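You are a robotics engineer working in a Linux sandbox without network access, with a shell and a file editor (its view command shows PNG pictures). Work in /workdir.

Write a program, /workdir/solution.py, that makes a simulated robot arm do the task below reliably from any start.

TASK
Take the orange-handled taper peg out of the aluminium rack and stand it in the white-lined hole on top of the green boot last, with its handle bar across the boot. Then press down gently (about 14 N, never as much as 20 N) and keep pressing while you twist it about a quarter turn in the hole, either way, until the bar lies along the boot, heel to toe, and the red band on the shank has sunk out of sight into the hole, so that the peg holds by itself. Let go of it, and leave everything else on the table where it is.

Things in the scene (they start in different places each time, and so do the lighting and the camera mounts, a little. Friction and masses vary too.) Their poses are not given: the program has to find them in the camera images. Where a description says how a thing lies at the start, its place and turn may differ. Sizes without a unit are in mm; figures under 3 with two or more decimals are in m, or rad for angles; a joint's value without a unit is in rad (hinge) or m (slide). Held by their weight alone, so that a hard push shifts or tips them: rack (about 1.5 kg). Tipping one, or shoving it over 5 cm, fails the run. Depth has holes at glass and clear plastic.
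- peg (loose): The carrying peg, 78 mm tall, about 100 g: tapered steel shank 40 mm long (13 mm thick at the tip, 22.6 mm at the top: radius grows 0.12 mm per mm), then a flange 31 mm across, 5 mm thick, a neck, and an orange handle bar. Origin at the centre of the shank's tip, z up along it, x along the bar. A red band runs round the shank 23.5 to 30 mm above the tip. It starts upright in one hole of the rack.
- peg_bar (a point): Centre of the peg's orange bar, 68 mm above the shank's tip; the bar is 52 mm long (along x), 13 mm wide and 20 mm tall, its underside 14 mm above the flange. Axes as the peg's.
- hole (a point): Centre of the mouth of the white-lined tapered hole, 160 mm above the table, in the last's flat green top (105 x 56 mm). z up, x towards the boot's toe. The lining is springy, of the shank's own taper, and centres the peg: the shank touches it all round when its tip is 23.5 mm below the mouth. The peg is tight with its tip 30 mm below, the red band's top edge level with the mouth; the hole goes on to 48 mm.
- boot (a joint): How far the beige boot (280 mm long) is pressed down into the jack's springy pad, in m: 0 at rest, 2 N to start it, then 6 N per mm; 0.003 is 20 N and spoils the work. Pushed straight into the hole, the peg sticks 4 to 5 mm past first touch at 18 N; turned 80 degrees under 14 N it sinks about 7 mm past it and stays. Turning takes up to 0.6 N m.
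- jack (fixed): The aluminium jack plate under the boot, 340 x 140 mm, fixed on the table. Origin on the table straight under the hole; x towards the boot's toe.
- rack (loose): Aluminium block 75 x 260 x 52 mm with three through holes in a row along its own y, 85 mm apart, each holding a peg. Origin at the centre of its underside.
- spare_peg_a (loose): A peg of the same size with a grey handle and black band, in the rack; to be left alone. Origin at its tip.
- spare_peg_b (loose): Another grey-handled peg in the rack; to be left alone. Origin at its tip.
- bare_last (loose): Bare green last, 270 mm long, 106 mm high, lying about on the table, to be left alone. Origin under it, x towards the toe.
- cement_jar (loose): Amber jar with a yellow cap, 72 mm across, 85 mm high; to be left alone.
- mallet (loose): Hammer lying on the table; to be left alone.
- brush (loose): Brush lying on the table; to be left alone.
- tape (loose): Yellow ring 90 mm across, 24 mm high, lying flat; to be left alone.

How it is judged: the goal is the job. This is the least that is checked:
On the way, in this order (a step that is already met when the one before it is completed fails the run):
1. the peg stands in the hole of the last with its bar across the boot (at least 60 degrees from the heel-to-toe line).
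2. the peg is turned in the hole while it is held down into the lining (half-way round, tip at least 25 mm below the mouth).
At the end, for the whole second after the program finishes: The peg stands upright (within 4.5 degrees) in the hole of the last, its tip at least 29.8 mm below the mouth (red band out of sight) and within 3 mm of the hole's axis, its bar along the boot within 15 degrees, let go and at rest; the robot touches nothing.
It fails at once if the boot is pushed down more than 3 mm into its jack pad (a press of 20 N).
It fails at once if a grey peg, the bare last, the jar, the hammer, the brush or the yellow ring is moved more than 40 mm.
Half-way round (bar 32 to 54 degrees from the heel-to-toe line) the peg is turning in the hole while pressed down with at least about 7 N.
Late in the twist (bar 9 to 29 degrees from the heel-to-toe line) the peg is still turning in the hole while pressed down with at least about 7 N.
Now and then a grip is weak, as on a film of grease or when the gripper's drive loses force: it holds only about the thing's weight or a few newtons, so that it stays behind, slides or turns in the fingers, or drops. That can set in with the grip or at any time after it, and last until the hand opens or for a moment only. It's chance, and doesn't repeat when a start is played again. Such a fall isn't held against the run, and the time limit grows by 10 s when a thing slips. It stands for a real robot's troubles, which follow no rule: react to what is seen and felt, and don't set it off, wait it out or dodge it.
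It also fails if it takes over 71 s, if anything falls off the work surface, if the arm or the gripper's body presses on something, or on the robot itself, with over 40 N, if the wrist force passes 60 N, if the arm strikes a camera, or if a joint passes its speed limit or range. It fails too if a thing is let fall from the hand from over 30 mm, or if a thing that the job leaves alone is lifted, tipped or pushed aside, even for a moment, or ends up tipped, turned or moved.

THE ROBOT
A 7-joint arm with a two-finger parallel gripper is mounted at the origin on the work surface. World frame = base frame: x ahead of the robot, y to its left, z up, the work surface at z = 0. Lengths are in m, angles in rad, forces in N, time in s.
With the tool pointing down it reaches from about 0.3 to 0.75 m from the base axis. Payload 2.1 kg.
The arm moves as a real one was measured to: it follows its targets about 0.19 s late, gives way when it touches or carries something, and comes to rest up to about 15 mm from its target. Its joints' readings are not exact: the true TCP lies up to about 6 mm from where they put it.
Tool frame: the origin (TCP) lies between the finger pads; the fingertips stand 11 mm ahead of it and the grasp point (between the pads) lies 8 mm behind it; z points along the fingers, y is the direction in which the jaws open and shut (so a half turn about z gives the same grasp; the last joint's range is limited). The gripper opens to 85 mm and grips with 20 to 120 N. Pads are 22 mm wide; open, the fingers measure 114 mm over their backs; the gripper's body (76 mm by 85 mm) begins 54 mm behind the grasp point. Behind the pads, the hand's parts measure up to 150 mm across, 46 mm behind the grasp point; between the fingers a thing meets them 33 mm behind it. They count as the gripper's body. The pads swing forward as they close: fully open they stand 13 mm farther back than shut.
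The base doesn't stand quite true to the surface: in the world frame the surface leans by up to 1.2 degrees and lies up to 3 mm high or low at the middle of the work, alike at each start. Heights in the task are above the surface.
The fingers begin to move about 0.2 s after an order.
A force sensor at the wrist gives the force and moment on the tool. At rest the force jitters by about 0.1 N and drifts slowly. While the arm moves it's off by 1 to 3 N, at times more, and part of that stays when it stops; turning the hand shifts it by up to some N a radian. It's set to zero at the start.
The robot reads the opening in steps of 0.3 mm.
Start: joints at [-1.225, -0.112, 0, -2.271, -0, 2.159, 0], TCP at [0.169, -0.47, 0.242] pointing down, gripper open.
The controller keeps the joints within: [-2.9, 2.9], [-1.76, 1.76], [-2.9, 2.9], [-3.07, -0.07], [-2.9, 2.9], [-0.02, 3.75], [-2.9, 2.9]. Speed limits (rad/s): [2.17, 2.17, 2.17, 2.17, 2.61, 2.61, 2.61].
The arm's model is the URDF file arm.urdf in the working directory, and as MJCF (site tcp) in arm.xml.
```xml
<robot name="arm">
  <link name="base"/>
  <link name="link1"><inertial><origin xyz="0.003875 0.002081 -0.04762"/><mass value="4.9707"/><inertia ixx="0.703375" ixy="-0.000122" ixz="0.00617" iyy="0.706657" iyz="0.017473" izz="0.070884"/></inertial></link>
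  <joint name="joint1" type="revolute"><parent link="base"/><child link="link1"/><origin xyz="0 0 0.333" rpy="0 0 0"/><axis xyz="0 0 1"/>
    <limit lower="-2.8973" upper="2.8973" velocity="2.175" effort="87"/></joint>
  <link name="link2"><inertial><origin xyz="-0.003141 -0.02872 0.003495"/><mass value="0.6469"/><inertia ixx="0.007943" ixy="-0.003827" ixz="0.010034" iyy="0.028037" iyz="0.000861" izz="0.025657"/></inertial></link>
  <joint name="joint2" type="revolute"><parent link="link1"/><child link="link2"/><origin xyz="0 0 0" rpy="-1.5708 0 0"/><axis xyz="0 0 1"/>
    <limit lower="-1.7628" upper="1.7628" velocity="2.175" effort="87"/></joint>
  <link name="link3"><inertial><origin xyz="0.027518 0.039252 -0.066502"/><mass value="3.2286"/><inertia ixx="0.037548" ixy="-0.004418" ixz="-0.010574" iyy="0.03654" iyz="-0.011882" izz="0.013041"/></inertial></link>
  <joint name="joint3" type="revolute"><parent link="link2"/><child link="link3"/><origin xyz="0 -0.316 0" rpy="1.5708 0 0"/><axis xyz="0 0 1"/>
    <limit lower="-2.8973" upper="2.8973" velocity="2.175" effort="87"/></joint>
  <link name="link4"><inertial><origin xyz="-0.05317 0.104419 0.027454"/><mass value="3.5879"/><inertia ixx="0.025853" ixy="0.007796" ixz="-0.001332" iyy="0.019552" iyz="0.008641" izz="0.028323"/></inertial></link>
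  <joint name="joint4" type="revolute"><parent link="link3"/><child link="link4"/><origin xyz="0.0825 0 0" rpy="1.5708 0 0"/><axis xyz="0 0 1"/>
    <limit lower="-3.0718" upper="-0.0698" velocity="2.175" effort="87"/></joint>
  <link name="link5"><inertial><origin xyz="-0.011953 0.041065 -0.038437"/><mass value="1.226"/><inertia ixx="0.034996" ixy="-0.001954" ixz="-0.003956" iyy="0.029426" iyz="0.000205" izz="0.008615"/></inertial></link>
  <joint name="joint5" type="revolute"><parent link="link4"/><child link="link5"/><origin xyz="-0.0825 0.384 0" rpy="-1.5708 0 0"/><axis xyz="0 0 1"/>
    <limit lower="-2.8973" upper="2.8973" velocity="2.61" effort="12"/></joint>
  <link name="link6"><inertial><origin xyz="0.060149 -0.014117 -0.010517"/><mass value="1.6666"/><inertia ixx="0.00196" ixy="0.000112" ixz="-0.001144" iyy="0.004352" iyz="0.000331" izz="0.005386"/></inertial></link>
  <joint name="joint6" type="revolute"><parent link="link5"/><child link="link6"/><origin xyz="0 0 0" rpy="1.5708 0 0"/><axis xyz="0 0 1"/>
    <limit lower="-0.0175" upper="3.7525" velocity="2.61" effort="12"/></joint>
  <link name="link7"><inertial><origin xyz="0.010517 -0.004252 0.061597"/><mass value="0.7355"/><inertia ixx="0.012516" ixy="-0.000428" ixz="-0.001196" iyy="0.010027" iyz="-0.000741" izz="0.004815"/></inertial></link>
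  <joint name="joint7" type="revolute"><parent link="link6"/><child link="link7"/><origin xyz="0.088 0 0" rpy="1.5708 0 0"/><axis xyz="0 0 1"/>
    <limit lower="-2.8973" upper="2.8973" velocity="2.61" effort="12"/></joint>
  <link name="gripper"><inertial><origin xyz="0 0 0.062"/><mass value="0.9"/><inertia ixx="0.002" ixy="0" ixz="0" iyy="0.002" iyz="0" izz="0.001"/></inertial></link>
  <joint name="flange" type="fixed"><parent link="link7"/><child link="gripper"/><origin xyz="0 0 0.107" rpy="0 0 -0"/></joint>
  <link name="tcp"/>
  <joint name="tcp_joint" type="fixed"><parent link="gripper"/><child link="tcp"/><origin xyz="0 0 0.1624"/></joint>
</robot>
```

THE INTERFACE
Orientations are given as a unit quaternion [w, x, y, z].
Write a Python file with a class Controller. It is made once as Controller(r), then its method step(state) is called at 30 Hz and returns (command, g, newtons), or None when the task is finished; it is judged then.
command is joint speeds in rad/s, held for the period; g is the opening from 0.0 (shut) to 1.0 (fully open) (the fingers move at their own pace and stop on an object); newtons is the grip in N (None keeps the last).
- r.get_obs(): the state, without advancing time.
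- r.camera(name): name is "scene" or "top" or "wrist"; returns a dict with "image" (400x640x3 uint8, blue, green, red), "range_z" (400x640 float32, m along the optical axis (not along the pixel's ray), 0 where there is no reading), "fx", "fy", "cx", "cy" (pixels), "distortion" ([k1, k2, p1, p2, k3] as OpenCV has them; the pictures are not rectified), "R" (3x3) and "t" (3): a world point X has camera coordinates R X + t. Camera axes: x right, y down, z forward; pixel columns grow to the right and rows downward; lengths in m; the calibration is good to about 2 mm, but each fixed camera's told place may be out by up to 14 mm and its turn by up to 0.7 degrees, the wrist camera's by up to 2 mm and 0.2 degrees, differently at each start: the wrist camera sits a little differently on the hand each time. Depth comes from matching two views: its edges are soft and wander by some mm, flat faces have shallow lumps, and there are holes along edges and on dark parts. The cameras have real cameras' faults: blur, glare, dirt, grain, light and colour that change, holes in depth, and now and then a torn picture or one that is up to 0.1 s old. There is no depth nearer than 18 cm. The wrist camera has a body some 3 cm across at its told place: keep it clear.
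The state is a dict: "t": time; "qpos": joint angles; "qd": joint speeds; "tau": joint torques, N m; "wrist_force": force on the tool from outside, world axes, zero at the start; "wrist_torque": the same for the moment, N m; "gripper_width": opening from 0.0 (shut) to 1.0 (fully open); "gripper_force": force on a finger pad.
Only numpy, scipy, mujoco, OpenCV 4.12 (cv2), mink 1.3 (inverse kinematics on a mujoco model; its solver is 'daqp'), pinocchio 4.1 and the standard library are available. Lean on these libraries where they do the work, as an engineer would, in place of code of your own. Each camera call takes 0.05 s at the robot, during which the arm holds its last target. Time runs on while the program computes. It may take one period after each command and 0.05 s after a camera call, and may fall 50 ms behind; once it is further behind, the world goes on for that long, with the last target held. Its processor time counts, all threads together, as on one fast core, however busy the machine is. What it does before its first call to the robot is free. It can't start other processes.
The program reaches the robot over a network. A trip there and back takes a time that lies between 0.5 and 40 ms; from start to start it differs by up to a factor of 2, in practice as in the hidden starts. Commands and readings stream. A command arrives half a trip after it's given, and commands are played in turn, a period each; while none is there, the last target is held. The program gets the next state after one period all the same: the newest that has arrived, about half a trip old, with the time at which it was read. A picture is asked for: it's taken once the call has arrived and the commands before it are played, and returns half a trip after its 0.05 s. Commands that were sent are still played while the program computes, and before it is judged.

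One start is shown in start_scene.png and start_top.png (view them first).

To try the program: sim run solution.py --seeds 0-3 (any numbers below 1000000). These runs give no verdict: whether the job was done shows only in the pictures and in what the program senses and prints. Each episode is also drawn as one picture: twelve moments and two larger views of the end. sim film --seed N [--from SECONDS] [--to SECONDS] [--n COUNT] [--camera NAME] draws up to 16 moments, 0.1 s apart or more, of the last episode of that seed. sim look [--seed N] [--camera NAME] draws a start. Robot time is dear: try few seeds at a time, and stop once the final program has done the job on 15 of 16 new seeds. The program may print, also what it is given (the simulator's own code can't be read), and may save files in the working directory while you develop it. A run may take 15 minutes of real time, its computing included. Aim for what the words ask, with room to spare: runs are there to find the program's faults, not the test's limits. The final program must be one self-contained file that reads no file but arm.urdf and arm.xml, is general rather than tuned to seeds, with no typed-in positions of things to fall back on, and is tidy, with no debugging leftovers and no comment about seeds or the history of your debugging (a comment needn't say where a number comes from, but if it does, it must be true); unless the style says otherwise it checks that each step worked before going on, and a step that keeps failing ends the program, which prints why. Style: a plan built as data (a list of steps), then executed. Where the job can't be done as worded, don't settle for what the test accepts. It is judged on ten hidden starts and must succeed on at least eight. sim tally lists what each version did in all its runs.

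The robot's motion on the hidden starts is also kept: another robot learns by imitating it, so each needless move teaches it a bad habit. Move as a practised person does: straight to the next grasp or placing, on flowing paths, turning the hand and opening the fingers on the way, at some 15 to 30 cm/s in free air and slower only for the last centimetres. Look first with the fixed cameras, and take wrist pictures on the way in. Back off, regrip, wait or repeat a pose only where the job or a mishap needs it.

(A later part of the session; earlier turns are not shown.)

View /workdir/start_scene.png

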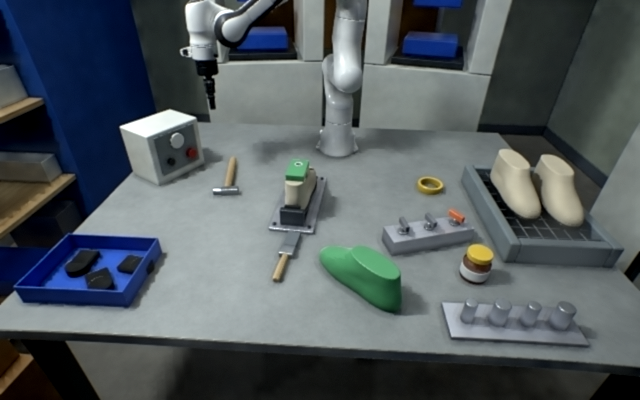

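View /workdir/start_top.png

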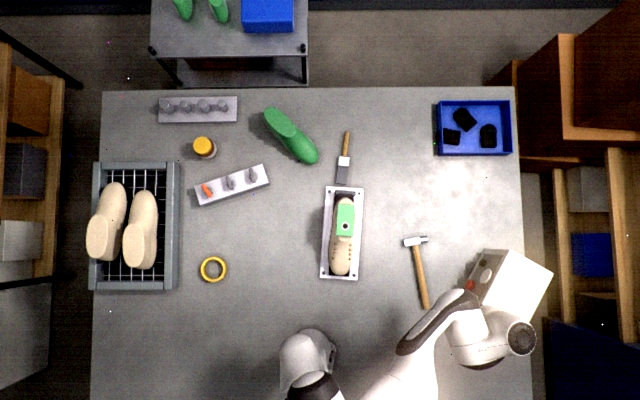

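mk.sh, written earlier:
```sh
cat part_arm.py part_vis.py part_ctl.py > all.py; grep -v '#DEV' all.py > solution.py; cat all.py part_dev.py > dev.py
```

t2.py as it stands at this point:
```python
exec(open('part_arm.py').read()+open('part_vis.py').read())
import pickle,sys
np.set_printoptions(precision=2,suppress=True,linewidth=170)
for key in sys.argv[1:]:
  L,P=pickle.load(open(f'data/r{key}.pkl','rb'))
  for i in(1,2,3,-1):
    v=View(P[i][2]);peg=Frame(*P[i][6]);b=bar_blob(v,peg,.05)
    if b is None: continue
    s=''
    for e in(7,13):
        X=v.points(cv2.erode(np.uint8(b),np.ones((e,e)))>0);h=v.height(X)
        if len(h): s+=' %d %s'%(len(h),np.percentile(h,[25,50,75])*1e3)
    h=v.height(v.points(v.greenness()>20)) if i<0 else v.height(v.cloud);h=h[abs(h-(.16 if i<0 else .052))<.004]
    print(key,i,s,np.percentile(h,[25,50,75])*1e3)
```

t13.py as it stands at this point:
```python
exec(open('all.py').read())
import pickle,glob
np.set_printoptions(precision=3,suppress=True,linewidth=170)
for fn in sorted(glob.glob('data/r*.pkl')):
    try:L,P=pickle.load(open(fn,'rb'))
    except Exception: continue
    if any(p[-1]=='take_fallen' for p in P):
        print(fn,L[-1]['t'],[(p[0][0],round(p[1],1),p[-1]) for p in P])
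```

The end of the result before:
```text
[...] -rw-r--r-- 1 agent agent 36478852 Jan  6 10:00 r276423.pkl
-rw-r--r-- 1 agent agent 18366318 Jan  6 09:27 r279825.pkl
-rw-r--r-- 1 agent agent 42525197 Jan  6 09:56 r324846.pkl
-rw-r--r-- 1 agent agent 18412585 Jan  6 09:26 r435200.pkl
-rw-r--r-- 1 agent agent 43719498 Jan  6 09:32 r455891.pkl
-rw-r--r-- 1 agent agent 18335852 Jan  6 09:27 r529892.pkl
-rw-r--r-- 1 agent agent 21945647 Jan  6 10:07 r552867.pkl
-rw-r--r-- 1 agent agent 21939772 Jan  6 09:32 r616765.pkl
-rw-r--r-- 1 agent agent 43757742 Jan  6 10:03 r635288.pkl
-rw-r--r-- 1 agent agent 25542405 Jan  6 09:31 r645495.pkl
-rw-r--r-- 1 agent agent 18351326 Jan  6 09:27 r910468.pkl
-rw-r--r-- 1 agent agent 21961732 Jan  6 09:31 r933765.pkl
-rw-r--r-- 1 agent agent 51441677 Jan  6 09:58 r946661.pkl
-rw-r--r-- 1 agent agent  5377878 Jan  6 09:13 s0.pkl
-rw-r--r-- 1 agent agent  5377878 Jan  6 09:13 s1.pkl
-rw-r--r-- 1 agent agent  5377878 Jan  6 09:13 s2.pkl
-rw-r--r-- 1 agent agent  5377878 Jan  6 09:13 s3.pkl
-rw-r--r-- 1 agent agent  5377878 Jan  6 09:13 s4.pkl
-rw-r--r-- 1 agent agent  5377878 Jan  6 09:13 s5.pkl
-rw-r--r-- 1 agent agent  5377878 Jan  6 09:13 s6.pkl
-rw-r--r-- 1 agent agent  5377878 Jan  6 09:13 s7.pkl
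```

```bash
cd /workdir && cat > t14.py <<'E'
exec(open('all.py').read())
import pickle
np.set_printoptions(precision=3,suppress=True,linewidth=170)
for key in('324846','946661'):
  L,P=pickle.load(open(f'data/r{key}.pkl','rb'))
  ov=View(P[0][2])
  for p in P:
    if p[-1]!='search':continue
    v=View(p[2]);pl=spot_bar(v)
    peg=None if pl is None else measure_lying_peg(v,pl)
    if peg is None: print(key,p[1],pl,None);continue
    f=Fallen(peg,v.up);c=Clutter([v,ov],peg)
    print(key,round(p[1],1),pl,'bearing',round(f.bearing,2),'r',np.hypot(*pl[:2]).round(3),'room',round(f.room(c),4),f.grip.lean)
E
python t14.py
```

View /workdir/pics/part_5_1.png

```text
side 0.54
324846 8.3 [0.326 0.045 0.023] bearing -2.57 r 0.329 room 0.02 0.9075712110370514
side 0.51
324846 9.5 [0.325 0.047 0.023] bearing -2.58 r 0.328 room 0.02 0.9075712110370514
side 0.49
324846 24.2 [0.53  0.208 0.025] bearing 0.77 r 0.569 room 0.02 0.9075712110370514
side 0.53
324846 25.9 [0.53  0.206 0.025] bearing 0.78 r 0.569 room 0.02 0.9075712110370514
946661 7.975 [ 0.501 -0.057  0.055] None
side 0.6
946661 9.2 [ 0.502 -0.05   0.058] bearing -1.24 r 0.505 room -0.108 0.6632251157578453
side 0.35
946661 21.8 [0.462 0.128 0.06 ] bearing 0.82 r 0.479 room 0.02 0.6632251157578453
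side 0.58
946661 22.8 [0.463 0.129 0.06 ] bearing 0.83 r 0.48 room 0.02 0.6632251157578453
```

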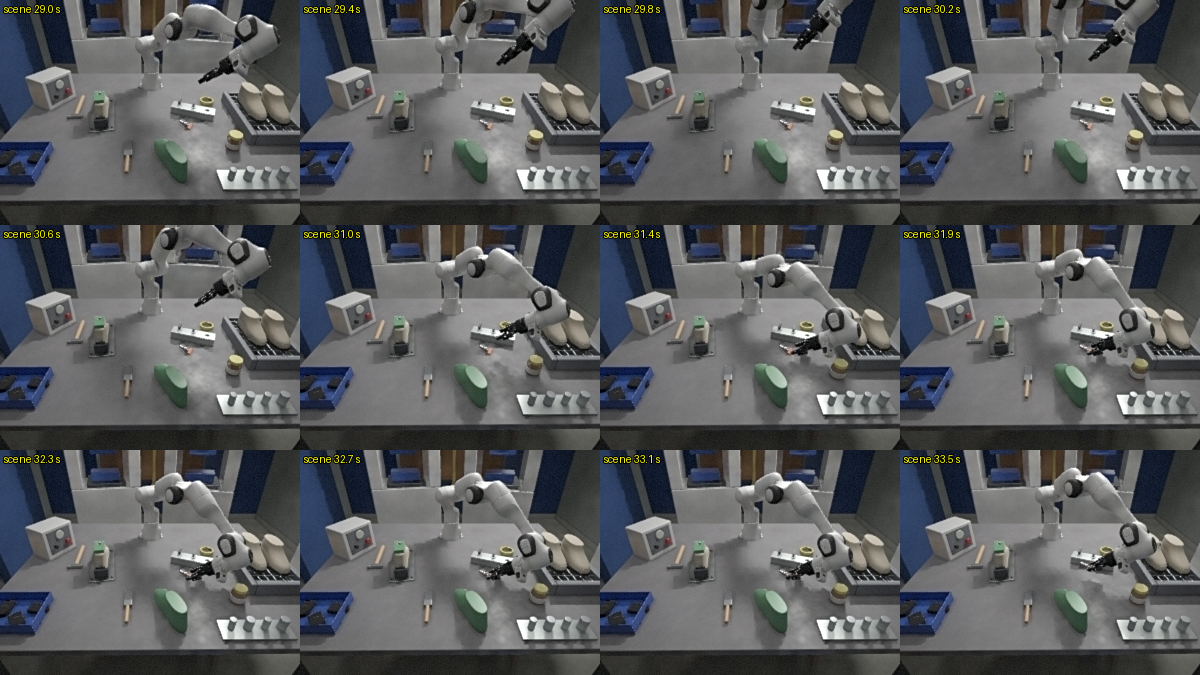

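```bash
cd /workdir && cat > t15.py <<'E'
exec(open('all.py').read())
import pickle
np.set_printoptions(precision=3,suppress=True,linewidth=170)
L,P=pickle.load(open('data/r324846.pkl','rb'))
ov=View(P[0][2])
p=[p for p in P if p[-1]=='search'][-1];v=View(p[2]);pl=spot_bar(v);peg=measure_lying_peg(v,pl);f=Fallen(peg,v.up);c=Clutter([v,ov],peg)
print(f.side_pose())
for d in L[::4]:
    if 28.5<d['t']<33.5: print(round(d['t'],2),d['name'],d['pose'],d['act'][:3],np.round(d['wrist_force'],1),round(c.clearance(d['act'],f.opening),3))
pts=c.points;m=(np.linalg.norm(pts[:,:2]-[.66,.39],axis=1)<.12);print(pts[m][np.argsort(-pts[m][:,2])][:40])
pose=f.side_pose();loc=(pts[m]-pose[:3])@tool_axes(pose);print(loc[np.argsort(-pts[m][:,2])][:40])
E
python t15.py; cat arm.xml | head -70; cat exp.py
```

```text
side 0.53
[ 0.528  0.201  0.025  1.059 -0.794  0.437]
28.61 take_fallen [ 0.57   0.277  0.24   0.899 -0.74   0.397] [0.548 0.254 0.22 ] [ 0.7  5.6 -5.6] 0.02
28.74 take_fallen [ 0.572  0.281  0.24   0.985 -0.77   0.413] [0.542 0.253 0.249] [ 0.2  7.6 -1.8] 0.02
28.88 take_fallen [ 0.573  0.283  0.24   1.039 -0.788  0.423] [0.538 0.244 0.279] [ 0.8  7.5 -0.4] 0.02
29.01 take_fallen [ 0.573  0.284  0.24   1.064 -0.797  0.428] [0.542 0.233 0.305] [ 1.8  5.9 -3.6] 0.02
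29.14 take_fallen [ 0.573  0.284  0.24   1.069 -0.799  0.429] [0.544 0.225 0.332] [ 1.4  8.3 -3. ] 0.02
29.27 take_fallen [ 0.573  0.284  0.24   1.07  -0.799  0.429] [0.537 0.218 0.36 ] [-1.   7.4 -3.1] 0.02
29.41 take_fallen [ 0.573  0.284  0.237  1.07  -0.799  0.429] [0.527 0.214 0.387] [ 0.6  6.6 -2.9] 0.02
29.54 take_fallen [ 0.571  0.281  0.226  1.07  -0.799  0.429] [0.515 0.211 0.411] [-0.5  9.6 -3.5] 0.02
29.68 take_fallen [ 0.569  0.276  0.205  1.07  -0.799  0.429] [0.501 0.207 0.432] [ 0.9  8.1 -2. ] 0.02
29.81 take_fallen [ 0.565  0.269  0.176  1.07  -0.799  0.429] [0.489 0.195 0.444] [-4.1  9.8 -2.3] 0.02
29.94 take_fallen [ 0.561  0.262  0.143  1.07  -0.799  0.429] [0.484 0.18  0.442] [ 0.2  7.6 -0.8] 0.02
30.07 take_fallen [ 0.557  0.254  0.111  1.07  -0.799  0.429] [0.47  0.17  0.422] [-1.2  4.  -1.1] 0.02
30.21 take_fallen [ 0.554  0.248  0.085  1.07  -0.799  0.429] [0.472 0.183 0.39 ] [-3.7  7.5 -3.5] 0.02
30.34 take_fallen [ 0.552  0.244  0.07   1.07  -0.799  0.429] [0.489 0.2   0.359] [ 0.4  6.9 -3.7] 0.02
30.48 take_fallen [ 0.551  0.243  0.063  1.07  -0.799  0.429] [0.502 0.207 0.334] [ 1.6  7.4 -2. ] 0.02
30.61 take_fallen [ 0.551  0.243  0.062  1.07  -0.799  0.429] [0.512 0.213 0.305] [-1.   6.6  0.2] 0.02
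30.8 take_fallen [ 0.551  0.242  0.062  1.07  -0.799  0.429] [0.536 0.229 0.236] [-1.4  5.7 -1.2] 0.02
30.93 take_fallen [ 0.55   0.241  0.061  1.07  -0.799  0.429] [0.544 0.236 0.18 ] [ 0.9  6.2 -2.7] 0.02
31.07 take_fallen [ 0.549  0.238  0.058  1.07  -0.799  0.429] [0.54  0.235 0.107] [-0.3  8.  -6.1] 0.02
31.2 take_fallen [ 0.546  0.234  0.054  1.07  -0.799  0.429] [0.536 0.228 0.055] [-2.2 10.2 -7.3] 0.016
31.33 take_fallen [ 0.543  0.228  0.049  1.07  -0.799  0.429] [0.539 0.226 0.044] [-1.4  7.6 -4.7] 0.007
31.47 take_fallen [ 0.54   0.222  0.044  1.07  -0.799  0.429] [0.541 0.224 0.043] [-1.1  7.8 -3.4] 0.009
31.6 take_fallen [ 0.536  0.216  0.038  1.07  -0.799  0.429] [0.541 0.219 0.042] [-0.8  7.5 -4. ] 0.013
31.73 take_fallen [ 0.533  0.21   0.033  1.07  -0.799  0.429] [0.538 0.214 0.039] [-1.9  6.7 -2.6] 0.02
31.87 take_fallen [ 0.531  0.205  0.029  1.07  -0.799  0.429] [0.535 0.208 0.033] [-0.8  6.9 -3.1] 0.02
32.0 take_fallen [ 0.529  0.202  0.026  1.07  -0.799  0.429] [0.532 0.204 0.029] [-1.5  6.9 -4. ] 0.02
32.13 take_fallen [ 0.529  0.201  0.025  1.07  -0.799  0.429] [0.53  0.202 0.027] [-1.2  6.9 -4.2] 0.02
32.27 take_fallen [ 0.528  0.201  0.025  1.07  -0.799  0.429] [0.53  0.202 0.027] [-1.4  7.2 -3.6] 0.02
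32.4 take_fallen [ 0.528  0.201  0.025  1.07  -0.799  0.429] [0.53  0.202 0.028] [-1.   7.4 -3.8] 0.02
32.53 take_fallen [ 0.528  0.201  0.025  1.07  -0.799  0.429] [0.53  0.202 0.027] [-1.2  7.2 -3.8] 0.02
32.67 take_fallen [ 0.528  0.201  0.025  1.07  -0.799  0.429] [0.529 0.202 0.027] [-1.8  6.8  0.4] 0.02
32.85 take_fallen [ 0.528  0.201  0.026  1.07  -0.799  0.429] [0.53  0.202 0.027] [-1.   7.2 -2.6] 0.02
32.98 take_fallen [ 0.528  0.201  0.029  1.07  -0.799  0.429] [0.53  0.202 0.027] [-1.   7.1 -2.9] 0.02
33.12 take_fallen [ 0.528  0.201  0.039  1.07  -0.799  0.429] [0.529 0.202 0.029] [-1.9  7.1 -5.3] 0.02
33.25 take_fallen [ 0.528  0.201  0.058  1.07  -0.799  0.429] [0.529 0.202 0.037] [-0.4  6.3 -4. ] 0.02
33.38 take_fallen [ 0.528  0.201  0.084  1.07  -0.799  0.429] [0.529 0.202 0.057] [-2.2  7.  -7. ] 0.02
[[0.675 0.369 0.097]
 [0.678 0.367 0.097]
 [0.683 0.372 0.096]
 [0.682 0.368 0.096]
 [0.672 0.369 0.096]
 [0.685 0.37  0.096]
 [0.68  0.371 0.095]
 [0.675 0.366 0.095]
 [0.688 0.367 0.095]
 [0.684 0.365 0.095]
 [0.669 0.368 0.095]
 [0.69  0.364 0.094]
 [0.672 0.365 0.094]
 [0.681 0.364 0.094]
 [0.679 0.364 0.092]
 [0.689 0.364 0.091]
 [0.669 0.368 0.089]
 [0.686 0.363 0.089]
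 [0.678 0.364 0.088]
 [0.672 0.366 0.088]
 [0.684 0.363 0.086]
 [0.678 0.422 0.086]
 [0.668 0.369 0.085]
 [0.656 0.422 0.084]
 [0.676 0.364 0.083]
 [0.656 0.4   0.083]
 [0.671 0.366 0.083]
 [0.683 0.363 0.083]
 [0.679 0.402 0.078]
 [0.704 0.427 0.07 ]
 [0.665 0.365 0.051]
 [0.674 0.359 0.051]
 [0.685 0.359 0.05 ]
 [0.708 0.412 0.05 ]
 [0.668 0.362 0.05 ]
 [0.658 0.371 0.05 ]
 [0.66  0.368 0.049]
 [0.683 0.358 0.047]
 [0.68  0.358 0.044]
 [0.7   0.36  0.044]]
[[ 0.078  0.047 -0.216]
 [ 0.078  0.05  -0.215]
 [ 0.083  0.052 -0.221]
 [ 0.08   0.053 -0.217]
 [ 0.078  0.045 -0.214]
 [ 0.083  0.055 -0.219]
 [ 0.082  0.05  -0.218]
 [ 0.078  0.048 -0.212]
 [ 0.082  0.059 -0.218]
 [ 0.081  0.056 -0.216]
 [ 0.078  0.042 -0.211]
 [ 0.082  0.063 -0.217]
 [ 0.077  0.046 -0.21 ]
 [ 0.08   0.054 -0.213]
 [ 0.08   0.052 -0.211]
 [ 0.085  0.061 -0.214]
 [ 0.082  0.042 -0.208]
 [ 0.085  0.059 -0.211]
 [ 0.084  0.051 -0.208]
 [ 0.083  0.045 -0.207]
 [ 0.086  0.058 -0.209]
 [ 0.116  0.023 -0.246]
 [ 0.086  0.04  -0.205]
 [ 0.111  0.004 -0.237]
 [ 0.087  0.05  -0.205]
 [ 0.1    0.015 -0.221]
 [ 0.087  0.044 -0.204]
 [ 0.088  0.056 -0.206]
 [ 0.112  0.034 -0.228]
 [ 0.139  0.043 -0.25 ]
 [ 0.109  0.04  -0.181]
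 [ 0.109  0.05  -0.18 ]
 [ 0.113  0.06  -0.184]
 [ 0.148  0.055 -0.229]
 [ 0.11   0.044 -0.179]
 [ 0.111  0.03  -0.182]
 [ 0.111  0.034 -0.18 ]
 [ 0.114  0.058 -0.181]
 [ 0.115  0.056 -0.177]
 [ 0.123  0.072 -0.187]]
<mujoco model="arm">
  <compiler angle="radian" eulerseq="XYZ"/>
  <worldbody>
    <body name="link1" pos="0 0 0.333" euler="0 0 0">
      <joint name="joint1" axis="0 0 1" range="-2.8973 2.8973" armature="0.175"/>
      <inertial pos="0.003875 0.002081 -0.04762" mass="4.9707" fullinertia="0.703375 0.706657 0.070884 -0.000122 0.00617 0.017473"/>
      <body name="link2" pos="0 0 0" euler="-1.5708 0 0">
        <joint name="joint2" axis="0 0 1" range="-1.7628 1.7628" armature="0.14"/>
        <inertial pos="-0.003141 -0.02872 0.003495" mass="0.6469" fullinertia="0.007943 0.028037 0.025657 -0.003827 0.010034 0.000861"/>
        <body name="link3" pos="0 -0.316 0" euler="1.5708 0 0">
          <joint name="joint3" axis="0 0 1" range="-2.8973 2.8973" armature="0.111"/>
          <inertial pos="0.027518 0.039252 -0.066502" mass="3.2286" fullinertia="0.037548 0.03654 0.013041 -0.004418 -0.010574 -0.011882"/>
          <body name="link4" pos="0.0825 0 0" euler="1.5708 0 0">
            <joint name="joint4" axis="0 0 1" range="-3.0718 -0.0698" armature="0.136"/>
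            <inertial pos="-0.05317 0.104419 0.027454" mass="3.5879" fullinertia="0.025853 0.019552 0.028323 0.007796 -0.001332 0.008641"/>
            <body name="link5" pos="-0.0825 0.384 0" euler="-1.5708 0 0">
              <joint name="joint5" axis="0 0 1" range="-2.8973 2.8973" armature="0.0451"/>
              <inertial pos="-0.011953 0.041065 -0.038437" mass="1.226" fullinertia="0.034996 0.029426 0.008615 -0.001954 -0.003956 0.000205"/>
              <body name="link6" pos="0 0 0" euler="1.5708 0 0">
                <joint name="joint6" axis="0 0 1" range="-0.0175 3.7525" armature="0.0313"/>
                <inertial pos="0.060149 -0.014117 -0.010517" mass="1.6666" fullinertia="0.00196 0.004352 0.005386 0.000112 -0.001144 0.000331"/>
                <body name="link7" pos="0.088 0 0" euler="1.5708 0 0">
                  <joint name="joint7" axis="0 0 1" range="-2.8973 2.8973" armature="0.0281"/>
                  <inertial pos="0.010517 -0.004252 0.061597" mass="0.7355" fullinertia="0.012516 0.010027 0.004815 -0.000428 -0.001196 -0.000741"/>
                  <body name="gripper" pos="0 0 0.107" euler="0 0 -0">
                    <inertial pos="0 0 0.062" mass="0.9" diaginertia="0.002 0.002 0.001"/>
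                    <site name="tcp" pos="0 0 0.1624"/>
                  </body>
                </body>
              </body>
            </body>
          </body>
        </body>
      </body>
    </body>
  </worldbody>
</mujoco>
_B2=Controller
class Controller(_B2):
    dropped=False
    def carry(s):
        for k,_ in enumerate(super().carry()):
            if not s.dropped:
                if k==DROP: s.opening=.016
                if k==DROP+8: s.opening=0;s.dropped=True
            yield
```

```bash
cd /workdir && sed -n '40,$p' part_arm.py; cat > t16.py <<'E'
import pickle,numpy as np,glob
np.set_printoptions(precision=2,suppress=True,linewidth=190)
L,P=pickle.load(open('data/r324846.pkl','rb'))
for d in L[::4]:
    if 26<d['t']<32: print(round(d['t'],2),d['pose'],np.array(d['qpos']),d['cmd'],np.round(d['tau'],0))
for fn in sorted(glob.glob('data/r*.pkl')):
    try:L,P=pickle.load(open(fn,'rb'))
    except Exception: continue
    e=[np.linalg.norm(d['pose'][:3]-d['act'][:3]) for d in L];k=np.argmax(e);print(fn,round(max(e),3),L[k]['t'],L[k]['name'])
E
python t16.py
```

```text


def lean(up):
    """Rotation vector that takes the vertical to `up`."""
    return np.cross(UP, up) / np.sinc(np.arccos(np.clip(up[2], -1, 1)) / np.pi)


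# ---------------------------------------------------------------- motion

FLIP = np.diag([1.0, -1.0, -1.0])


def tool_axes(pose):
    """Tool axes of a pose (x, y, z, yaw, lean about x, lean about y); no lean points down."""
    return turn([pose[4], pose[5], 0.0]) @ turn(pose[3] * UP) @ FLIP


def tool_pose(position, axes, near_yaw):
    """The pose of given tool axes, with its yaw unwrapped to lie near `near_yaw`."""
    tilt = lean(-axes[:, 2])
    yaw = heading(turn(-tilt) @ axes[:, 0])
    return np.r_[position, near_yaw + wrap(yaw - near_yaw, 2 * np.pi), tilt[:2]]


class Stroke:
    """A change of pose with smooth speed ramps. Strokes add up, so overlapping ones blend."""

    def __init__(self, change, duration, delay, ramp):
        self.change, self.duration, self.time = change, duration, -delay
        self.ramp = min(ramp, duration / 2)

    def share(self):
        def ramped(t):
            t = max(t, 0.0)
            if t >= self.ramp:
                return t - self.ramp / 2
            return (t - self.ramp / np.pi * np.sin(np.pi * t / self.ramp)) / 2

        cruise = self.duration - self.ramp
        return (ramped(self.time) - ramped(self.time - cruise)) / cruise

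    def advance(self):
        before = self.share()
        self.time += DT
        return (self.share() - before) * self.change


class Arm:
    """Follows strokes with the soft arm, making up for its lag, friction and give."""

    # An approximate model of the arm's own impedance and joint friction.
    JOINT_STIFFNESS = np.diag([40.0, 30, 50, 25, 35, 25, 10])
    JOINT_DAMPING = np.diag([4.0, 6, 5, 5, 3, 2, 1])
    FLANGE_STIFFNESS = np.diag([400.0, 400, 400, 15, 15, 15])
    FLANGE_DAMPING = np.diag([37.0, 37, 37, 2, 2, 2])
    FRICTION = np.array([0.95, 0.95, 0.45, 0.8, 0.6, 0.8, 0.35])
    FRICTION_BIAS = np.array([0.0, -0.5, 0.0, -0.25, 0.0, -0.15, 0.0])
    DELAY = 3           # periods from a command to its reading
    MAX_SPEED = 1.6     # rad/s

    def __init__(self):
        self.model = mujoco.MjModel.from_xml_path("arm.xml")
        self.data = mujoco.MjData(self.model)
        self.flange = self.model.body("gripper").id
        self.ik = mink.Configuration(self.model)
        self.tool_task = mink.FrameTask("tcp", "site", position_cost=1.0, orientation_cost=0.5)
        self.elbow_task = mink.PostureTask(self.model, cost=[0, 0, 0.02, 0, 0, 0, 0])
        self.elbow_task.set_target(np.zeros(7))
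        self.limits = [mink.ConfigurationLimit(self.model, min_distance_from_limits=0.08)]
        self.strokes = []
        self.q = self.position = self.axes = None   # as read
        self.pose = self.goal = None                # as planned: now, and when all strokes have run
        self.target = self.history = None
        self.push = np.zeros(3)       # force to exert at the TCP
        self.creep = np.zeros(3)      # velocity the TCP is taken to have when friction is made up for
        self.yielding = False         # in contact: only the last joint's position is corrected
        self.trim = np.zeros(7)
        self.assist = np.zeros(7)
        self.speed = np.zeros(7)

    def sense(self, state):
        self.q = np.array(state["qpos"])
        self.data.qpos[:] = self.q
        mujoco.mj_forward(self.model, self.data)
        self.position = self.data.site_xpos[0].copy()
        self.axes = self.data.site_xmat[0].reshape(3, 3).copy()
        if self.target is None:
            self.target = self.q.copy()
            self.ik.update(self.q)
            self.pose = tool_pose(self.position, self.axes, self.q[0] - self.q[6])
            self.goal = self.pose.copy()
            self.history = deque([self.q] * self.DELAY, maxlen=self.DELAY)

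    def shift(self, change, duration, delay=0.0, ramp=0.7):
        change = np.r_[change, np.zeros(6 - len(change))]
        self.strokes.append(Stroke(change, duration, delay, ramp))
        self.goal = self.goal + change

    def move(self, goal, duration, delay=0.0, ramp=0.7):
        self.shift(goal - self.goal, duration, delay, ramp)

    def time_left(self):
        return max((s.duration - s.time for s in self.strokes), default=0.0)

    def halt(self, duration=0.3):
        """Drop all strokes and run out to rest."""
        velocity = sum((s.advance() for s in self.strokes), np.zeros(6)) / DT
        self.strokes, self.goal = [], self.pose.copy()
        run_out = Stroke(velocity * duration, 2 * duration, -duration, duration)
        self.strokes.append(run_out)
        self.goal += run_out.change / 2

    def command(self):
        """Joint speeds for the next period."""
        for stroke in self.strokes:
            self.pose = self.pose + stroke.advance()
        self.strokes = [s for s in self.strokes if s.time < s.duration]
        self.tool_task.set_target(mink.SE3.from_rotation_and_translation(
            mink.SO3.from_matrix(tool_axes(self.pose)), self.pose[:3]))
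        for _ in range(2):
            self.ik.integrate_inplace(mink.solve_ik(
                self.ik, [self.tool_task, self.elbow_task], DT, "daqp", 1e-6, limits=self.limits), DT)
        wanted = self.ik.q
        speed = (wanted - self.history[-1]) / DT
        error = self.history[0] - self.q
        self.history.append(wanted)
        acceleration = 0.6 * (speed - self.speed) / DT
        self.speed += acceleration * DT
        inertial = np.zeros(7)
        mujoco.mj_mulM(self.model, self.data, inertial, acceleration)

        flange, tcp = np.zeros((6, 7)), np.zeros((3, 7))
        mujoco.mj_jacBody(self.model, self.data, flange[:3], flange[3:], self.flange)
        mujoco.mj_jacSite(self.model, self.data, tcp, None, 0)
        stiffness = self.JOINT_STIFFNESS + flange.T @ self.FLANGE_STIFFNESS @ flange
        damping = self.JOINT_DAMPING + flange.T @ self.FLANGE_DAMPING @ flange

        # A slow integral trim, and torque against friction in the direction each joint has to go.
        corrected = np.r_[np.zeros(6), 1.0] if self.yielding else np.ones(7)
        calm = 1 / (1 + (np.linalg.norm(flange[:3] @ speed) / 0.08) ** 2)
        self.trim += corrected * calm * 2.0 * DT * (stiffness @ np.clip(error, -0.01, 0.01))
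        self.trim = np.clip(self.trim, -self.FRICTION, self.FRICTION)
        sliding = speed + np.linalg.lstsq(flange, np.r_[self.creep, 0, 0, 0], rcond=None)[0]
        assist = 0.85 * self.FRICTION * np.tanh(sliding / 0.02 + corrected * error / 0.0025) + self.FRICTION_BIAS
        self.assist += 0.35 * (assist - self.assist)

        # The arm is a spring: a torque is had by setting its target off by torque over stiffness.
        torque = inertial + damping @ self.speed + self.assist + self.trim + tcp.T @ self.push
        target = np.clip(wanted + np.linalg.solve(stiffness, torque), *(self.model.jnt_range.T + [[0.03], [-0.03]]))
        command = (target - self.target) / DT
        command /= max(1.0, np.abs(command).max() / self.MAX_SPEED)
        self.target = self.target + command * DT
        return command
26.07 [ 0.54  0.19  0.24 -1.22 -0.    0.  ] [ 0.34  0.09 -0.   -2.03  0.    2.12  1.56] [ 0.07  0.2  -0.04  0.28 -0.07 -0.19 -0.24] [ -0. -34.  -0.  22.   1.   2.   0.]
26.21 [ 0.54  0.19  0.24 -1.2  -0.01  0.01] [ 0.34  0.09 -0.   -2.03  0.    2.12  1.56] [ 0.1   0.21 -0.02  0.29 -0.14 -0.23 -0.36] [  1. -33.   1.  23.   0.   1.  -0.]
26.34 [ 0.54  0.19  0.24 -1.14 -0.03  0.02] [ 0.34  0.1  -0.   -2.02 -0.    2.11  1.54] [ 0.12  0.26 -0.    0.38 -0.21 -0.34 -0.53] [  1. -32.   1.  23.  -0.   2.  -0.]
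26.48 [ 0.54  0.2   0.24 -1.06 -0.06  0.03] [ 0.35  0.11 -0.   -2.   -0.01  2.08  1.5 ] [ 0.14  0.32 -0.    0.47 -0.24 -0.44 -0.69] [  1. -32.   1.  23.  -0.   1.  -0.]
26.61 [ 0.54  0.2   0.24 -0.95 -0.1   0.05] [ 0.37  0.14 -0.   -1.95 -0.04  2.04  1.43] [ 0.15  0.34  0.    0.51 -0.24 -0.49 -0.79] [  1. -33.   0.  23.  -0.   1.  -0.]
26.74 [ 0.54  0.21  0.24 -0.82 -0.14  0.08] [ 0.39  0.18 -0.   -1.9  -0.07  1.98  1.35] [ 0.14  0.33  0.    0.49 -0.2  -0.48 -0.77] [  1. -35.   0.  23.  -0.   1.  -0.]
26.88 [ 0.54  0.21  0.24 -0.7  -0.18  0.1 ] [ 0.41  0.22 -0.   -1.83 -0.1   1.92  1.25] [ 0.14  0.36  0.    0.54 -0.18 -0.49 -0.78] [  1. -36.   0.  23.  -0.   1.  -0.]
27.01 [ 0.55  0.22  0.24 -0.58 -0.23  0.12] [ 0.43  0.27 -0.   -1.77 -0.13  1.85  1.15] [ 0.13  0.38  0.    0.57 -0.17 -0.51 -0.81] [  1. -38.   0.  23.  -0.   1.  -0.]
27.14 [ 0.55  0.22  0.24 -0.45 -0.27  0.14] [ 0.44  0.31 -0.   -1.7  -0.15  1.79  1.04] [ 0.13  0.41  0.    0.6  -0.16 -0.52 -0.83] [  1. -39.   0.  23.  -0.   1.  -0.]
27.27 [ 0.55  0.23  0.24 -0.33 -0.31  0.17] [ 0.46  0.36 -0.   -1.63 -0.18  1.72  0.94] [ 0.13  0.43  0.    0.64 -0.15 -0.54 -0.85] [  1. -40.   0.  23.  -0.   1.  -0.]
27.41 [ 0.55  0.23  0.24 -0.2  -0.36  0.19] [ 0.48  0.41 -0.   -1.55 -0.2   1.65  0.83] [ 0.12  0.47  0.    0.7  -0.15 -0.56 -0.88] [  1. -42.   0.  23.  -0.   1.  -0.]
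27.54 [ 0.55  0.24  0.24 -0.08 -0.4   0.21] [ 0.5   0.47 -0.   -1.47 -0.22  1.58  0.72] [ 0.12  0.51  0.    0.76 -0.15 -0.59 -0.91] [  1. -43.   0.  23.  -0.   1.  -0.]
27.68 [ 0.56  0.24  0.24  0.04 -0.44  0.24] [ 0.51  0.53 -0.   -1.38 -0.24  1.51  0.6 ] [ 0.12  0.56  0.    0.86 -0.15 -0.62 -0.94] [  1. -44.   0.  23.  -1.   0.  -0.]
27.81 [ 0.56  0.25  0.24  0.17 -0.49  0.26] [ 0.53  0.59 -0.   -1.29 -0.26  1.43  0.48] [ 0.11  0.64  0.    1.   -0.16 -0.67 -0.98] [  1. -46.   0.  23.  -1.   0.  -0.]
27.94 [ 0.56  0.25  0.24  0.29 -0.53  0.28] [ 0.55  0.66 -0.   -1.18 -0.28  1.35  0.36] [ 0.11  0.78  0.    1.24 -0.18 -0.76 -1.03] [  1. -47.   0.  23.  -1.   0.  -0.]
28.07 [ 0.56  0.26  0.24  0.42 -0.57  0.31] [ 0.56  0.74 -0.   -1.06 -0.3   1.26  0.23] [ 0.11  0.99 -0.    1.6  -0.21 -0.84 -1.02] [  1. -48.   0.  23.  -1.  -0.  -0.]
28.21 [ 0.56  0.26  0.24  0.54 -0.62  0.33] [ 0.58  0.83 -0.   -0.91 -0.32  1.16  0.1 ] [ 0.07  0.97 -0.01  1.6  -0.17 -0.67 -0.62] [  1. -46.   0.  20.  -1.  -1.  -0.]
28.34 [ 0.57  0.27  0.24  0.67 -0.66  0.35] [ 0.59  0.94 -0.   -0.77 -0.34  1.06 -0.03] [ 0.47  0.63 -0.5   0.35 -0.82 -0.98 -1.6 ] [  0. -43.   0.  18.  -1.  -1.  -0.]
28.48 [ 0.57  0.27  0.24  0.79 -0.7   0.38] [ 0.6   1.06 -0.   -0.63 -0.37  0.98 -0.11] [-0.15 -1.6   0.4  -1.42  0.03 -0.46 -1.08] [  0. -67.  -1.  27.  -1.  -0.  -0.]
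28.61 [ 0.57  0.28  0.24  0.9  -0.74  0.4 ] [ 0.61  1.09 -0.01 -0.56 -0.4   0.92 -0.19] [-0.42 -1.01  0.09 -1.6   0.32  0.62  0.16] [  0. -66.  -0.  25.  -1.  -0.  -0.]
28.74 [ 0.57  0.28  0.24  0.98 -0.77  0.41] [ 0.62  1.04 -0.01 -0.58 -0.4   0.89 -0.26] [ 1.6   0.63 -1.02  0.51 -0.53 -0.64 -0.77] [  1. -52.  -1.  18.  -1.  -1.  -1.]
28.88 [ 0.57  0.28  0.24  1.04 -0.79  0.42] [ 0.61  0.95 -0.01 -0.66 -0.41  0.89 -0.31] [ 0.77  0.64 -0.3   0.53 -1.28 -0.63 -1.6 ] [ -4. -53.  -2.  19.  -1.   1.  -0.]
29.01 [ 0.57  0.28  0.24  1.06 -0.8   0.43] [ 0.6   0.85 -0.01 -0.75 -0.41  0.93 -0.33] [ 0.87 -1.6   0.02 -1.37  0.06  1.12  0.6 ] [  5. -56.   1.  21.  -0.   2.  -0.]
29.14 [ 0.57  0.28  0.24  1.07 -0.8   0.43] [ 0.59  0.76 -0.02 -0.84 -0.41  0.98 -0.36] [-0.71  0.87 -0.75  0.73  0.05 -0.76 -1.6 ] [ -2. -48.  -3.  19.  -1.   0.  -1.]
29.27 [ 0.57  0.28  0.24  1.07 -0.8   0.43] [ 0.59  0.66 -0.02 -0.93 -0.41  1.01 -0.39] [ 0.01 -1.6   0.69 -1.4  -0.09  0.37  0.6 ] [  0. -50.  -1.  20.  -1.   1.  -0.]
29.41 [ 0.57  0.28  0.24  1.07 -0.8   0.43] [ 0.6   0.55 -0.02 -1.02 -0.41  1.04 -0.4 ] [ 0.89 -1.6   0.05 -1.36  0.03  1.25  0.72] [  6. -50.   3.  22.   0.   2.  -0.]
29.54 [ 0.57  0.28  0.23  1.07 -0.8   0.43] [ 0.61  0.45 -0.02 -1.12 -0.41  1.07 -0.42] [-0.67  1.18 -0.74  1.    0.07 -0.91 -1.6 ] [ -3. -40.  -4.  19.  -1.   1.  -1.]
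29.68 [ 0.57  0.28  0.21  1.07 -0.8   0.43] [ 0.62  0.35 -0.02 -1.21 -0.41  1.11 -0.43] [-0.57 -0.93  0.67 -1.6  -0.05  0.35  0.24] [  0. -39.   0.  19.  -0.   1.  -0.]
29.81 [ 0.57  0.27  0.18  1.07 -0.8   0.43] [ 0.62  0.26 -0.02 -1.3  -0.41  1.14 -0.43] [-0.28 -1.6   0.02 -1.3   0.23  0.97  0.34] [ -9. -38.  -6.  20.  -2.   2.   0.]
29.94 [ 0.56  0.26  0.14  1.07 -0.8   0.43] [ 0.6   0.2  -0.02 -1.4  -0.41  1.19 -0.44] [ 0.05  1.59 -0.14  1.6   0.02 -0.5  -0.26] [ -0. -35.   1.  18.   0.   2.  -0.]
30.07 [ 0.56  0.25  0.11  1.07 -0.8   0.43] [ 0.59  0.17 -0.01 -1.49 -0.41  1.2  -0.46] [ 0.06  1.5  -0.06  1.6  -0.02 -0.38 -0.17] [  3. -25.   3.  20.  -1.   1.  -0.]
30.21 [ 0.55  0.25  0.09  1.07 -0.8   0.43] [ 0.59  0.24  0.01 -1.48 -0.42  1.2  -0.47] [ 0.03  1.6  -0.07  1.47 -0.16 -1.41 -0.65] [ -1. -31.  -1.  23.  -1.   0.  -0.]
30.34 [ 0.55  0.24  0.07  1.07 -0.8   0.43] [ 0.6   0.36  0.01 -1.39 -0.43  1.18 -0.48] [ 0.08  1.6  -0.12  1.47 -0.17 -1.49 -0.67] [ -1. -38.  -1.  23.  -1.  -0.  -0.]
30.48 [ 0.55  0.24  0.06  1.07 -0.8   0.43] [ 0.6   0.48  0.01 -1.29 -0.43  1.14 -0.5 ] [ 0.03  1.6  -0.03  1.26  0.07  0.03  0.06] [  0. -46.  -1.  21.  -1.  -0.  -0.]
30.61 [ 0.55  0.24  0.06  1.07 -0.8   0.43] [ 0.6   0.58  0.01 -1.21 -0.43  1.12 -0.51] [ 0.04  1.6  -0.04  1.46  0.06 -0.12 -0.02] [  1. -39.  -0.  20.  -1.  -0.  -0.]
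30.8 [ 0.55  0.24  0.06  1.07 -0.8   0.43] [ 0.6   0.8   0.01 -1.04 -0.43  1.12 -0.52] [-0.07  1.2   0.   -1.6   0.57  1.44  0.91] [  1. -50.  -1.  22.  -1.  -1.  -0.]
30.93 [ 0.55  0.24  0.06  1.07 -0.8   0.43] [ 0.6   0.96  0.01 -0.91 -0.43  1.11 -0.52] [-0.04 -0.44  0.01 -0.83  0.07  0.34  0.2 ] [  1. -44.  -0.  17.   1.  -0.   0.]
31.07 [ 0.55  0.24  0.06  1.07 -0.8   0.43] [ 0.6   1.13  0.01 -0.82 -0.43  1.11 -0.51] [-0.11 -0.38  0.05 -0.79  0.06  0.49  0.16] [  0. -62.  -1.  23.   0.   0.   0.]
31.2 [ 0.55  0.23  0.05  1.07 -0.8   0.43] [ 0.6   1.23  0.   -0.78 -0.43  1.14 -0.49] [-0.09 -0.52  0.06 -0.95  0.03  0.42  0.15] [ -0. -64.  -0.  24.   0.   1.   0.]
31.33 [ 0.54  0.23  0.05  1.07 -0.8   0.43] [ 0.6   1.23 -0.   -0.79 -0.42  1.17 -0.48] [-0.07 -0.29  0.04 -0.61  0.01  0.34  0.11] [ -1. -59.  -1.  20.   1.   1.   0.]
31.47 [ 0.54  0.22  0.04  1.07 -0.8   0.43] [ 0.59  1.21 -0.   -0.84 -0.41  1.21 -0.47] [-0.05 -0.19  0.01 -0.43  0.01  0.27  0.08] [ -1. -55.  -0.  19.   1.   1.   0.]
31.6 [ 0.54  0.22  0.04  1.07 -0.8   0.43] [ 0.58  1.17 -0.   -0.91 -0.41  1.25 -0.46] [-0.05 -0.15  0.01 -0.38 -0.01  0.25  0.07] [ -0. -54.   0.  19.   1.   1.   0.]
31.73 [ 0.53  0.21  0.03  1.07 -0.8   0.43] [ 0.58  1.13 -0.   -0.97 -0.41  1.28 -0.45] [-0.03 -0.08  0.01 -0.22 -0.05  0.17  0.05] [ -0. -54.   0.  19.   1.   1.   0.]
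31.87 [ 0.53  0.21  0.03  1.07 -0.8   0.43] [ 0.57  1.11 -0.   -1.03 -0.41  1.32 -0.44] [-0.02 -0.03  0.01 -0.1  -0.04  0.1   0.03] [ -0. -54.   0.  19.   0.   1.   0.]
data/r264671.pkl 0.033 6.8083 carry
data/r276423.pkl 0.034 7.1417 carry
data/r279825.pkl 0.033 2.2167 reach
data/r324846.pkl 0.334 30.075 take_fallen
data/r435200.pkl 0.034 6.6083 carry
data/r455891.pkl 0.032 2.1167 reach
data/r529892.pkl 0.034 6.5417 carry
data/r552867.pkl 0.034 6.8083 carry
data/r616765.pkl 0.032 2.15 reach
data/r635288.pkl 0.032 2.1167 reach
data/r645495.pkl 0.032 7.375 carry
data/r910468.pkl 0.035 6.675 carry
data/r933765.pkl 0.034 7.1417 carry
data/r946661.pkl 0.034 28.5833 take_fallen
```

```bash
cd /workdir && cp solution.py solution_v18.bak && python - <<'E'
s=open('part_arm.py').read()
s=s.replace('''    MAX_SPEED = 1.6     # rad/s
''','''    MAX_SPEED = 1.6     # rad/s
    STRAIGHTEST = -0.6  # of the elbow: the arm is at full stretch at -0.47
''')
s=s.replace('''        self.data = mujoco.MjData(self.model)
''','''        self.model.jnt_range[3, 1] = self.STRAIGHTEST
        self.data = mujoco.MjData(self.model)
''')
old=s[s.index("        self.tool_task.set_target(mink.SE3"):s.index("        speed = (wanted")]
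s=s.replace(old,"        wanted = self.solve(self.ik, self.pose, 2)\n")
s=s.replace('''    def command(self):''','''    def solve(self, configuration, pose, rounds):
        """Bring a configuration towards a pose and return its joint angles."""
        self.tool_task.set_target(mink.SE3.from_rotation_and_translation(
            mink.SO3.from_matrix(tool_axes(pose)), pose[:3]))
        for _ in range(rounds):
            configuration.integrate_inplace(mink.solve_ik(
                configuration, [self.tool_task, self.elbow_task], DT, "daqp", 1e-6, limits=self.limits), DT)
        return configuration.q

    def reaches(self, pose):
        """Whether the hand gets to this pose with the elbow still well bent."""
        trial = mink.Configuration(self.model)
        trial.update(np.array([heading(pose), 0.4, 0, -1.8, 0, 2.0, np.clip(heading(pose) - pose[3], -2.7, 2.7)]))
        elbow = self.solve(trial, pose, 8)[3]
        return elbow < self.STRAIGHTEST - 0.25 and np.linalg.norm(self.tool_task.compute_error(trial)) < 0.002

    def command(self):''')
open('part_arm.py','w').write(s)
E
sh mk.sh; cat > t17.py <<'E'
exec(open('all.py').read())
import pickle,time,glob
np.set_printoptions(precision=2,suppress=True,linewidth=190)
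L,P=pickle.load(open('data/r324846.pkl','rb'))
a=Arm();a.ik.update(np.array([d for d in L if d['t']>26][0]['qpos']));q0=a.ik.q
for k,d in enumerate(d for d in L if 26<d['t']<42):
    q=a.solve(a.ik,d['pose'],2)
    if k%8==0 and d['t']>27.5:print(round(d['t'],1),q,round(np.abs(q-q0).max()*30,2),np.linalg.norm(a.tool_task.compute_error(a.ik)).round(3),a.reaches(d['pose']))
    q0=q
t=time.time();a.reaches(d['pose']);print(time.time()-t)
for fn in sorted(glob.glob('data/r*.pkl')):
    try:L,P=pickle.load(open(fn,'rb'))
    except Exception: continue
    print(fn,max(d['qpos'][3] for d in L).round(2),P[-1][7][0],round(heading(P[-1][7][1][:,0]),2),P[-1][5][0], P[-3][5][1][:,2])
for slope,roll,zc in((-14,0,.0165),(18,90,.033)):
  print(slope)
  for r in np.arange(.3,.62,.03):
    row=''
    for b in np.arange(0,1.3,.2):
        axes=upright(b,UP)@turn([0,np.pi/2-np.radians(slope),0])@turn((np.pi/2-np.radians(roll))*UP)
        f=Fallen(Frame(np.array([r,0,zc])-axes[:,2]*BAR_HEIGHT,axes),UP)
        hi=f.side_pose(.12);hi[2]=.24;up=f.side_pose();up[2]=.28
        row+=' '+''.join('#' if a.reaches(p) else '.' for p in(hi,f.side_pose(.06),f.side_pose(),up))
    print(round(r,2),row)
E
python t17.py
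```

```text
27.6 [ 0.52  0.55  0.   -1.35 -0.25  1.49  0.57] 0.89 0.0 True
27.9 [ 0.55  0.69 -0.   -1.14 -0.29  1.33  0.32] 0.95 0.0 True
28.1 [ 0.58  0.88 -0.   -0.83 -0.34  1.13  0.05] 1.48 0.0 False
28.4 [ 0.64  0.99 -0.08 -0.68 -0.33  1.01 -0.24] 1.04 0.022 False
28.7 [ 0.7   1.02 -0.18 -0.68 -0.3   0.98 -0.48] 0.76 0.048 False
28.9 [ 0.73  1.03 -0.23 -0.68 -0.29  0.96 -0.61] 0.24 0.061 False
29.2 [ 0.74  1.03 -0.24 -0.68 -0.29  0.96 -0.63] 0.0 0.063 False
29.5 [ 0.73  1.04 -0.23 -0.68 -0.29  0.96 -0.62] 0.1 0.059 False
29.7 [ 0.7   1.09 -0.17 -0.68 -0.32  1.   -0.59] 0.29 0.042 False
30.0 [ 0.65  1.17 -0.09 -0.68 -0.35  1.06 -0.54] 0.32 0.02 False
30.3 [ 0.62  1.24 -0.04 -0.68 -0.38  1.12 -0.5 ] 0.17 0.008 False
30.5 [ 0.61  1.26 -0.02 -0.68 -0.39  1.13 -0.49] 0.01 0.005 False
30.9 [ 0.61  1.26 -0.02 -0.68 -0.4   1.13 -0.49] 0.04 0.004 False
31.1 [ 0.6   1.25 -0.   -0.72 -0.41  1.15 -0.48] 0.71 0.0 False
31.4 [ 0.59  1.17 -0.   -0.89 -0.41  1.24 -0.45] 0.57 0.0 True
31.7 [ 0.57  1.11 -0.   -1.02 -0.41  1.31 -0.43] 0.41 0.0 True
31.9 [ 0.56  1.08 -0.   -1.09 -0.41  1.36 -0.42] 0.18 0.0 True
32.2 [ 0.56  1.08  0.   -1.11 -0.41  1.37 -0.41] 0.01 0.0 True
32.5 [ 0.56  1.08  0.   -1.11 -0.41  1.37 -0.41] 0.0 0.0 True
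32.7 [ 0.56  1.08  0.   -1.11 -0.41  1.37 -0.41] 0.0 0.0 True
33.0 [ 0.56  1.06 -0.   -1.12 -0.41  1.36 -0.42] 0.14 0.0 True
33.3 [ 0.56  0.99 -0.   -1.15 -0.41  1.32 -0.43] 0.33 0.0 True
33.6 [ 0.57  0.9  -0.   -1.15 -0.42  1.24 -0.47] 0.35 0.0 True
33.9 [ 0.57  0.83 -0.   -1.11 -0.43  1.14 -0.51] 0.42 0.0 True
34.1 [ 0.57  0.74 -0.   -1.13 -0.45  1.09 -0.53] 0.58 0.0 True
34.4 [ 0.53  0.49 -0.   -1.46 -0.46  1.29 -0.43] 1.6 0.0 True
34.6 [ 0.43  0.16 -0.   -1.9  -0.49  1.64 -0.28] 1.56 0.0 True
34.9 [ 0.27 -0.14 -0.   -2.26 -0.54  1.98 -0.17] 1.28 0.0 True
35.2 [ 0.05 -0.37 -0.   -2.55 -0.55  2.33 -0.16] 1.39 0.0 True
35.5 [-0.23 -0.52 -0.   -2.77 -0.37  2.71 -0.35] 1.37 0.0 True
35.7 [-0.38 -0.53 -0.   -2.85  0.47  2.95 -1.08] 4.55 0.0 True
36.0 [-0.6  -0.45  0.   -2.73  1.27  2.73 -1.82] 1.35 0.0 True
36.2 [-0.79 -0.37 -0.   -2.67  1.4   2.51 -1.97] 0.5 0.0 True
36.5 [-0.83 -0.33 -0.   -2.65  1.43  2.47 -2.01] 0.15 0.0 True
36.8 [-0.83 -0.3  -0.   -2.66  1.5   2.48 -2.08] 0.39 0.0 False
37.1 [-0.82 -0.27 -0.   -2.66  1.59  2.49 -2.18] 0.24 0.0 False
37.5 [-0.82 -0.25 -0.   -2.66  1.62  2.49 -2.21] 0.07 0.0 False
37.7 [-0.82 -0.25  0.   -2.66  1.62  2.49 -2.21] 0.0 0.0 False
38.0 [-0.82 -0.25 -0.   -2.66  1.62  2.49 -2.21] 0.03 0.0 False
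38.3 [-0.83 -0.24 -0.   -2.66  1.64  2.49 -2.23] 0.12 0.0 False
38.5 [-0.83 -0.22 -0.   -2.66  1.67  2.49 -2.27] 0.13 0.0 False
38.8 [-0.83 -0.19 -0.   -2.66  1.69  2.48 -2.3 ] 0.13 0.0 False
39.1 [-0.83 -0.17 -0.   -2.65  1.72  2.48 -2.33] 0.09 0.0 True
39.3 [-0.83 -0.16 -0.   -2.65  1.73  2.48 -2.34] 0.01 0.0 True
39.6 [-0.83 -0.16 -0.   -2.65  1.73  2.48 -2.35] 0.05 0.0 True
39.9 [-0.83 -0.15 -0.   -2.65  1.74  2.48 -2.37] 0.05 0.0 True
40.1 [-0.83 -0.15  0.   -2.65  1.74  2.48 -2.37] 0.0 0.0 True
40.4 [-0.83 -0.17 -0.   -2.65  1.72  2.48 -2.33] 0.29 0.0 True
40.7 [-0.82 -0.26 -0.   -2.66  1.62  2.49 -2.2 ] 0.57 0.0 False
40.9 [-0.82 -0.33 -0.   -2.66  1.52  2.49 -2.08] 0.3 0.0 False
41.2 [-0.82 -0.34  0.   -2.66  1.5   2.49 -2.05] 0.0 0.0 False
41.5 [-0.82 -0.35  0.   -2.66  1.48  2.5  -2.01] 0.38 0.0 False
41.7 [-0.79 -0.35 -0.   -2.64  1.37  2.54 -1.78] 1.28 0.0 True
0.0012173652648925781
data/r264671.pkl -2.1 [ 0.47 -0.24  0.17] -0.37 [-0.   -0.    0.06] [-0. -0. -1.]
data/r276423.pkl -1.75 [ 0.42 -0.17  0.17] -0.32 [-0.   -0.    0.06] [-0.  0. -1.]
data/r279825.pkl -1.57 [ 0.61 -0.26  0.16] -0.23 [-0.   -0.    0.06] [ 0. -0. -1.]
data/r324846.pkl -0.56 [ 0.42 -0.31  0.16] 0.17 [0.   0.   0.06] [ 0.82  0.01 -0.57]
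data/r435200.pkl -2.06 [ 0.49 -0.23  0.17] -0.38 [-0.   -0.    0.06] [-0.  0. -1.]
data/r455891.pkl -2.03 [ 0.47 -0.29  0.17] -0.36 [ 0.   -0.    0.06] [ 0. -0. -1.]
data/r529892.pkl -1.69 [ 0.5  -0.25  0.16] 0.39 [-0.   -0.    0.06] [-0.  0. -1.]
data/r552867.pkl -1.56 [ 0.61 -0.26  0.16] -0.37 [-0.   -0.    0.06] [-0.  0. -1.]
data/r616765.pkl -2.17 [ 0.49 -0.15  0.17] 0.07 [-0.    0.    0.06] [-0. -0. -1.]
data/r635288.pkl -1.94 [ 0.54 -0.07  0.16] -0.15 [ 0.   -0.    0.06] [-0.  0. -1.]
data/r645495.pkl -1.5 [ 0.6  -0.13  0.17] -0.13 [ 0.   -0.    0.06] [-0.  0. -1.]
data/r910468.pkl -1.95 [ 0.43 -0.17  0.17] 0.08 [-0.    0.    0.06] [-0.  0. -1.]
data/r933765.pkl -1.99 [ 0.45 -0.25  0.17] -0.1 [-0.   -0.    0.06] [-0.  0. -1.]
data/r946661.pkl -1.48 [ 0.5  -0.17  0.17] 0.21 [0.   0.   0.06] [ 0.  0. -1.]
-14
0.3  #### #### #### #### #### #### ####
0.33  #### #### #### #### #### #### ####
0.36  #### #### #### #### #### #### ####
0.39  #### #### #### #### #### #### ####
0.42  #### #### #### #### #### #### ####
0.45  .### .### #### #### #### #### ####
0.48  .### .### .### #### #### #### ####
0.51  ..## ..## .### .### #### #### ####
0.54  ..#. ..#. ..## ..## .### #### ####
0.57  .... .... .... ..#. ..## .### ####
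0.6  .... .... .... .... ..#. .### ####
18
0.3  #### #### #### #### #### #### ####
0.33  #### #### #### #### #### #### ####
0.36  #### #### #### #### #### #### ####
0.39  #### #### #### #### #### #### ####
0.42  #### #### #### #### #### #### ####
0.45  #### #### #### #### #### #### ####
0.48  #### #### #### #### #### #### ####
0.51  #### #### #### #### #### #### ####
0.54  .### .### .### #### #### #### ####
0.57  .### .### .### .### #### #### ####
0.6  ..#. ..#. ..#. .### .### #### ####
```

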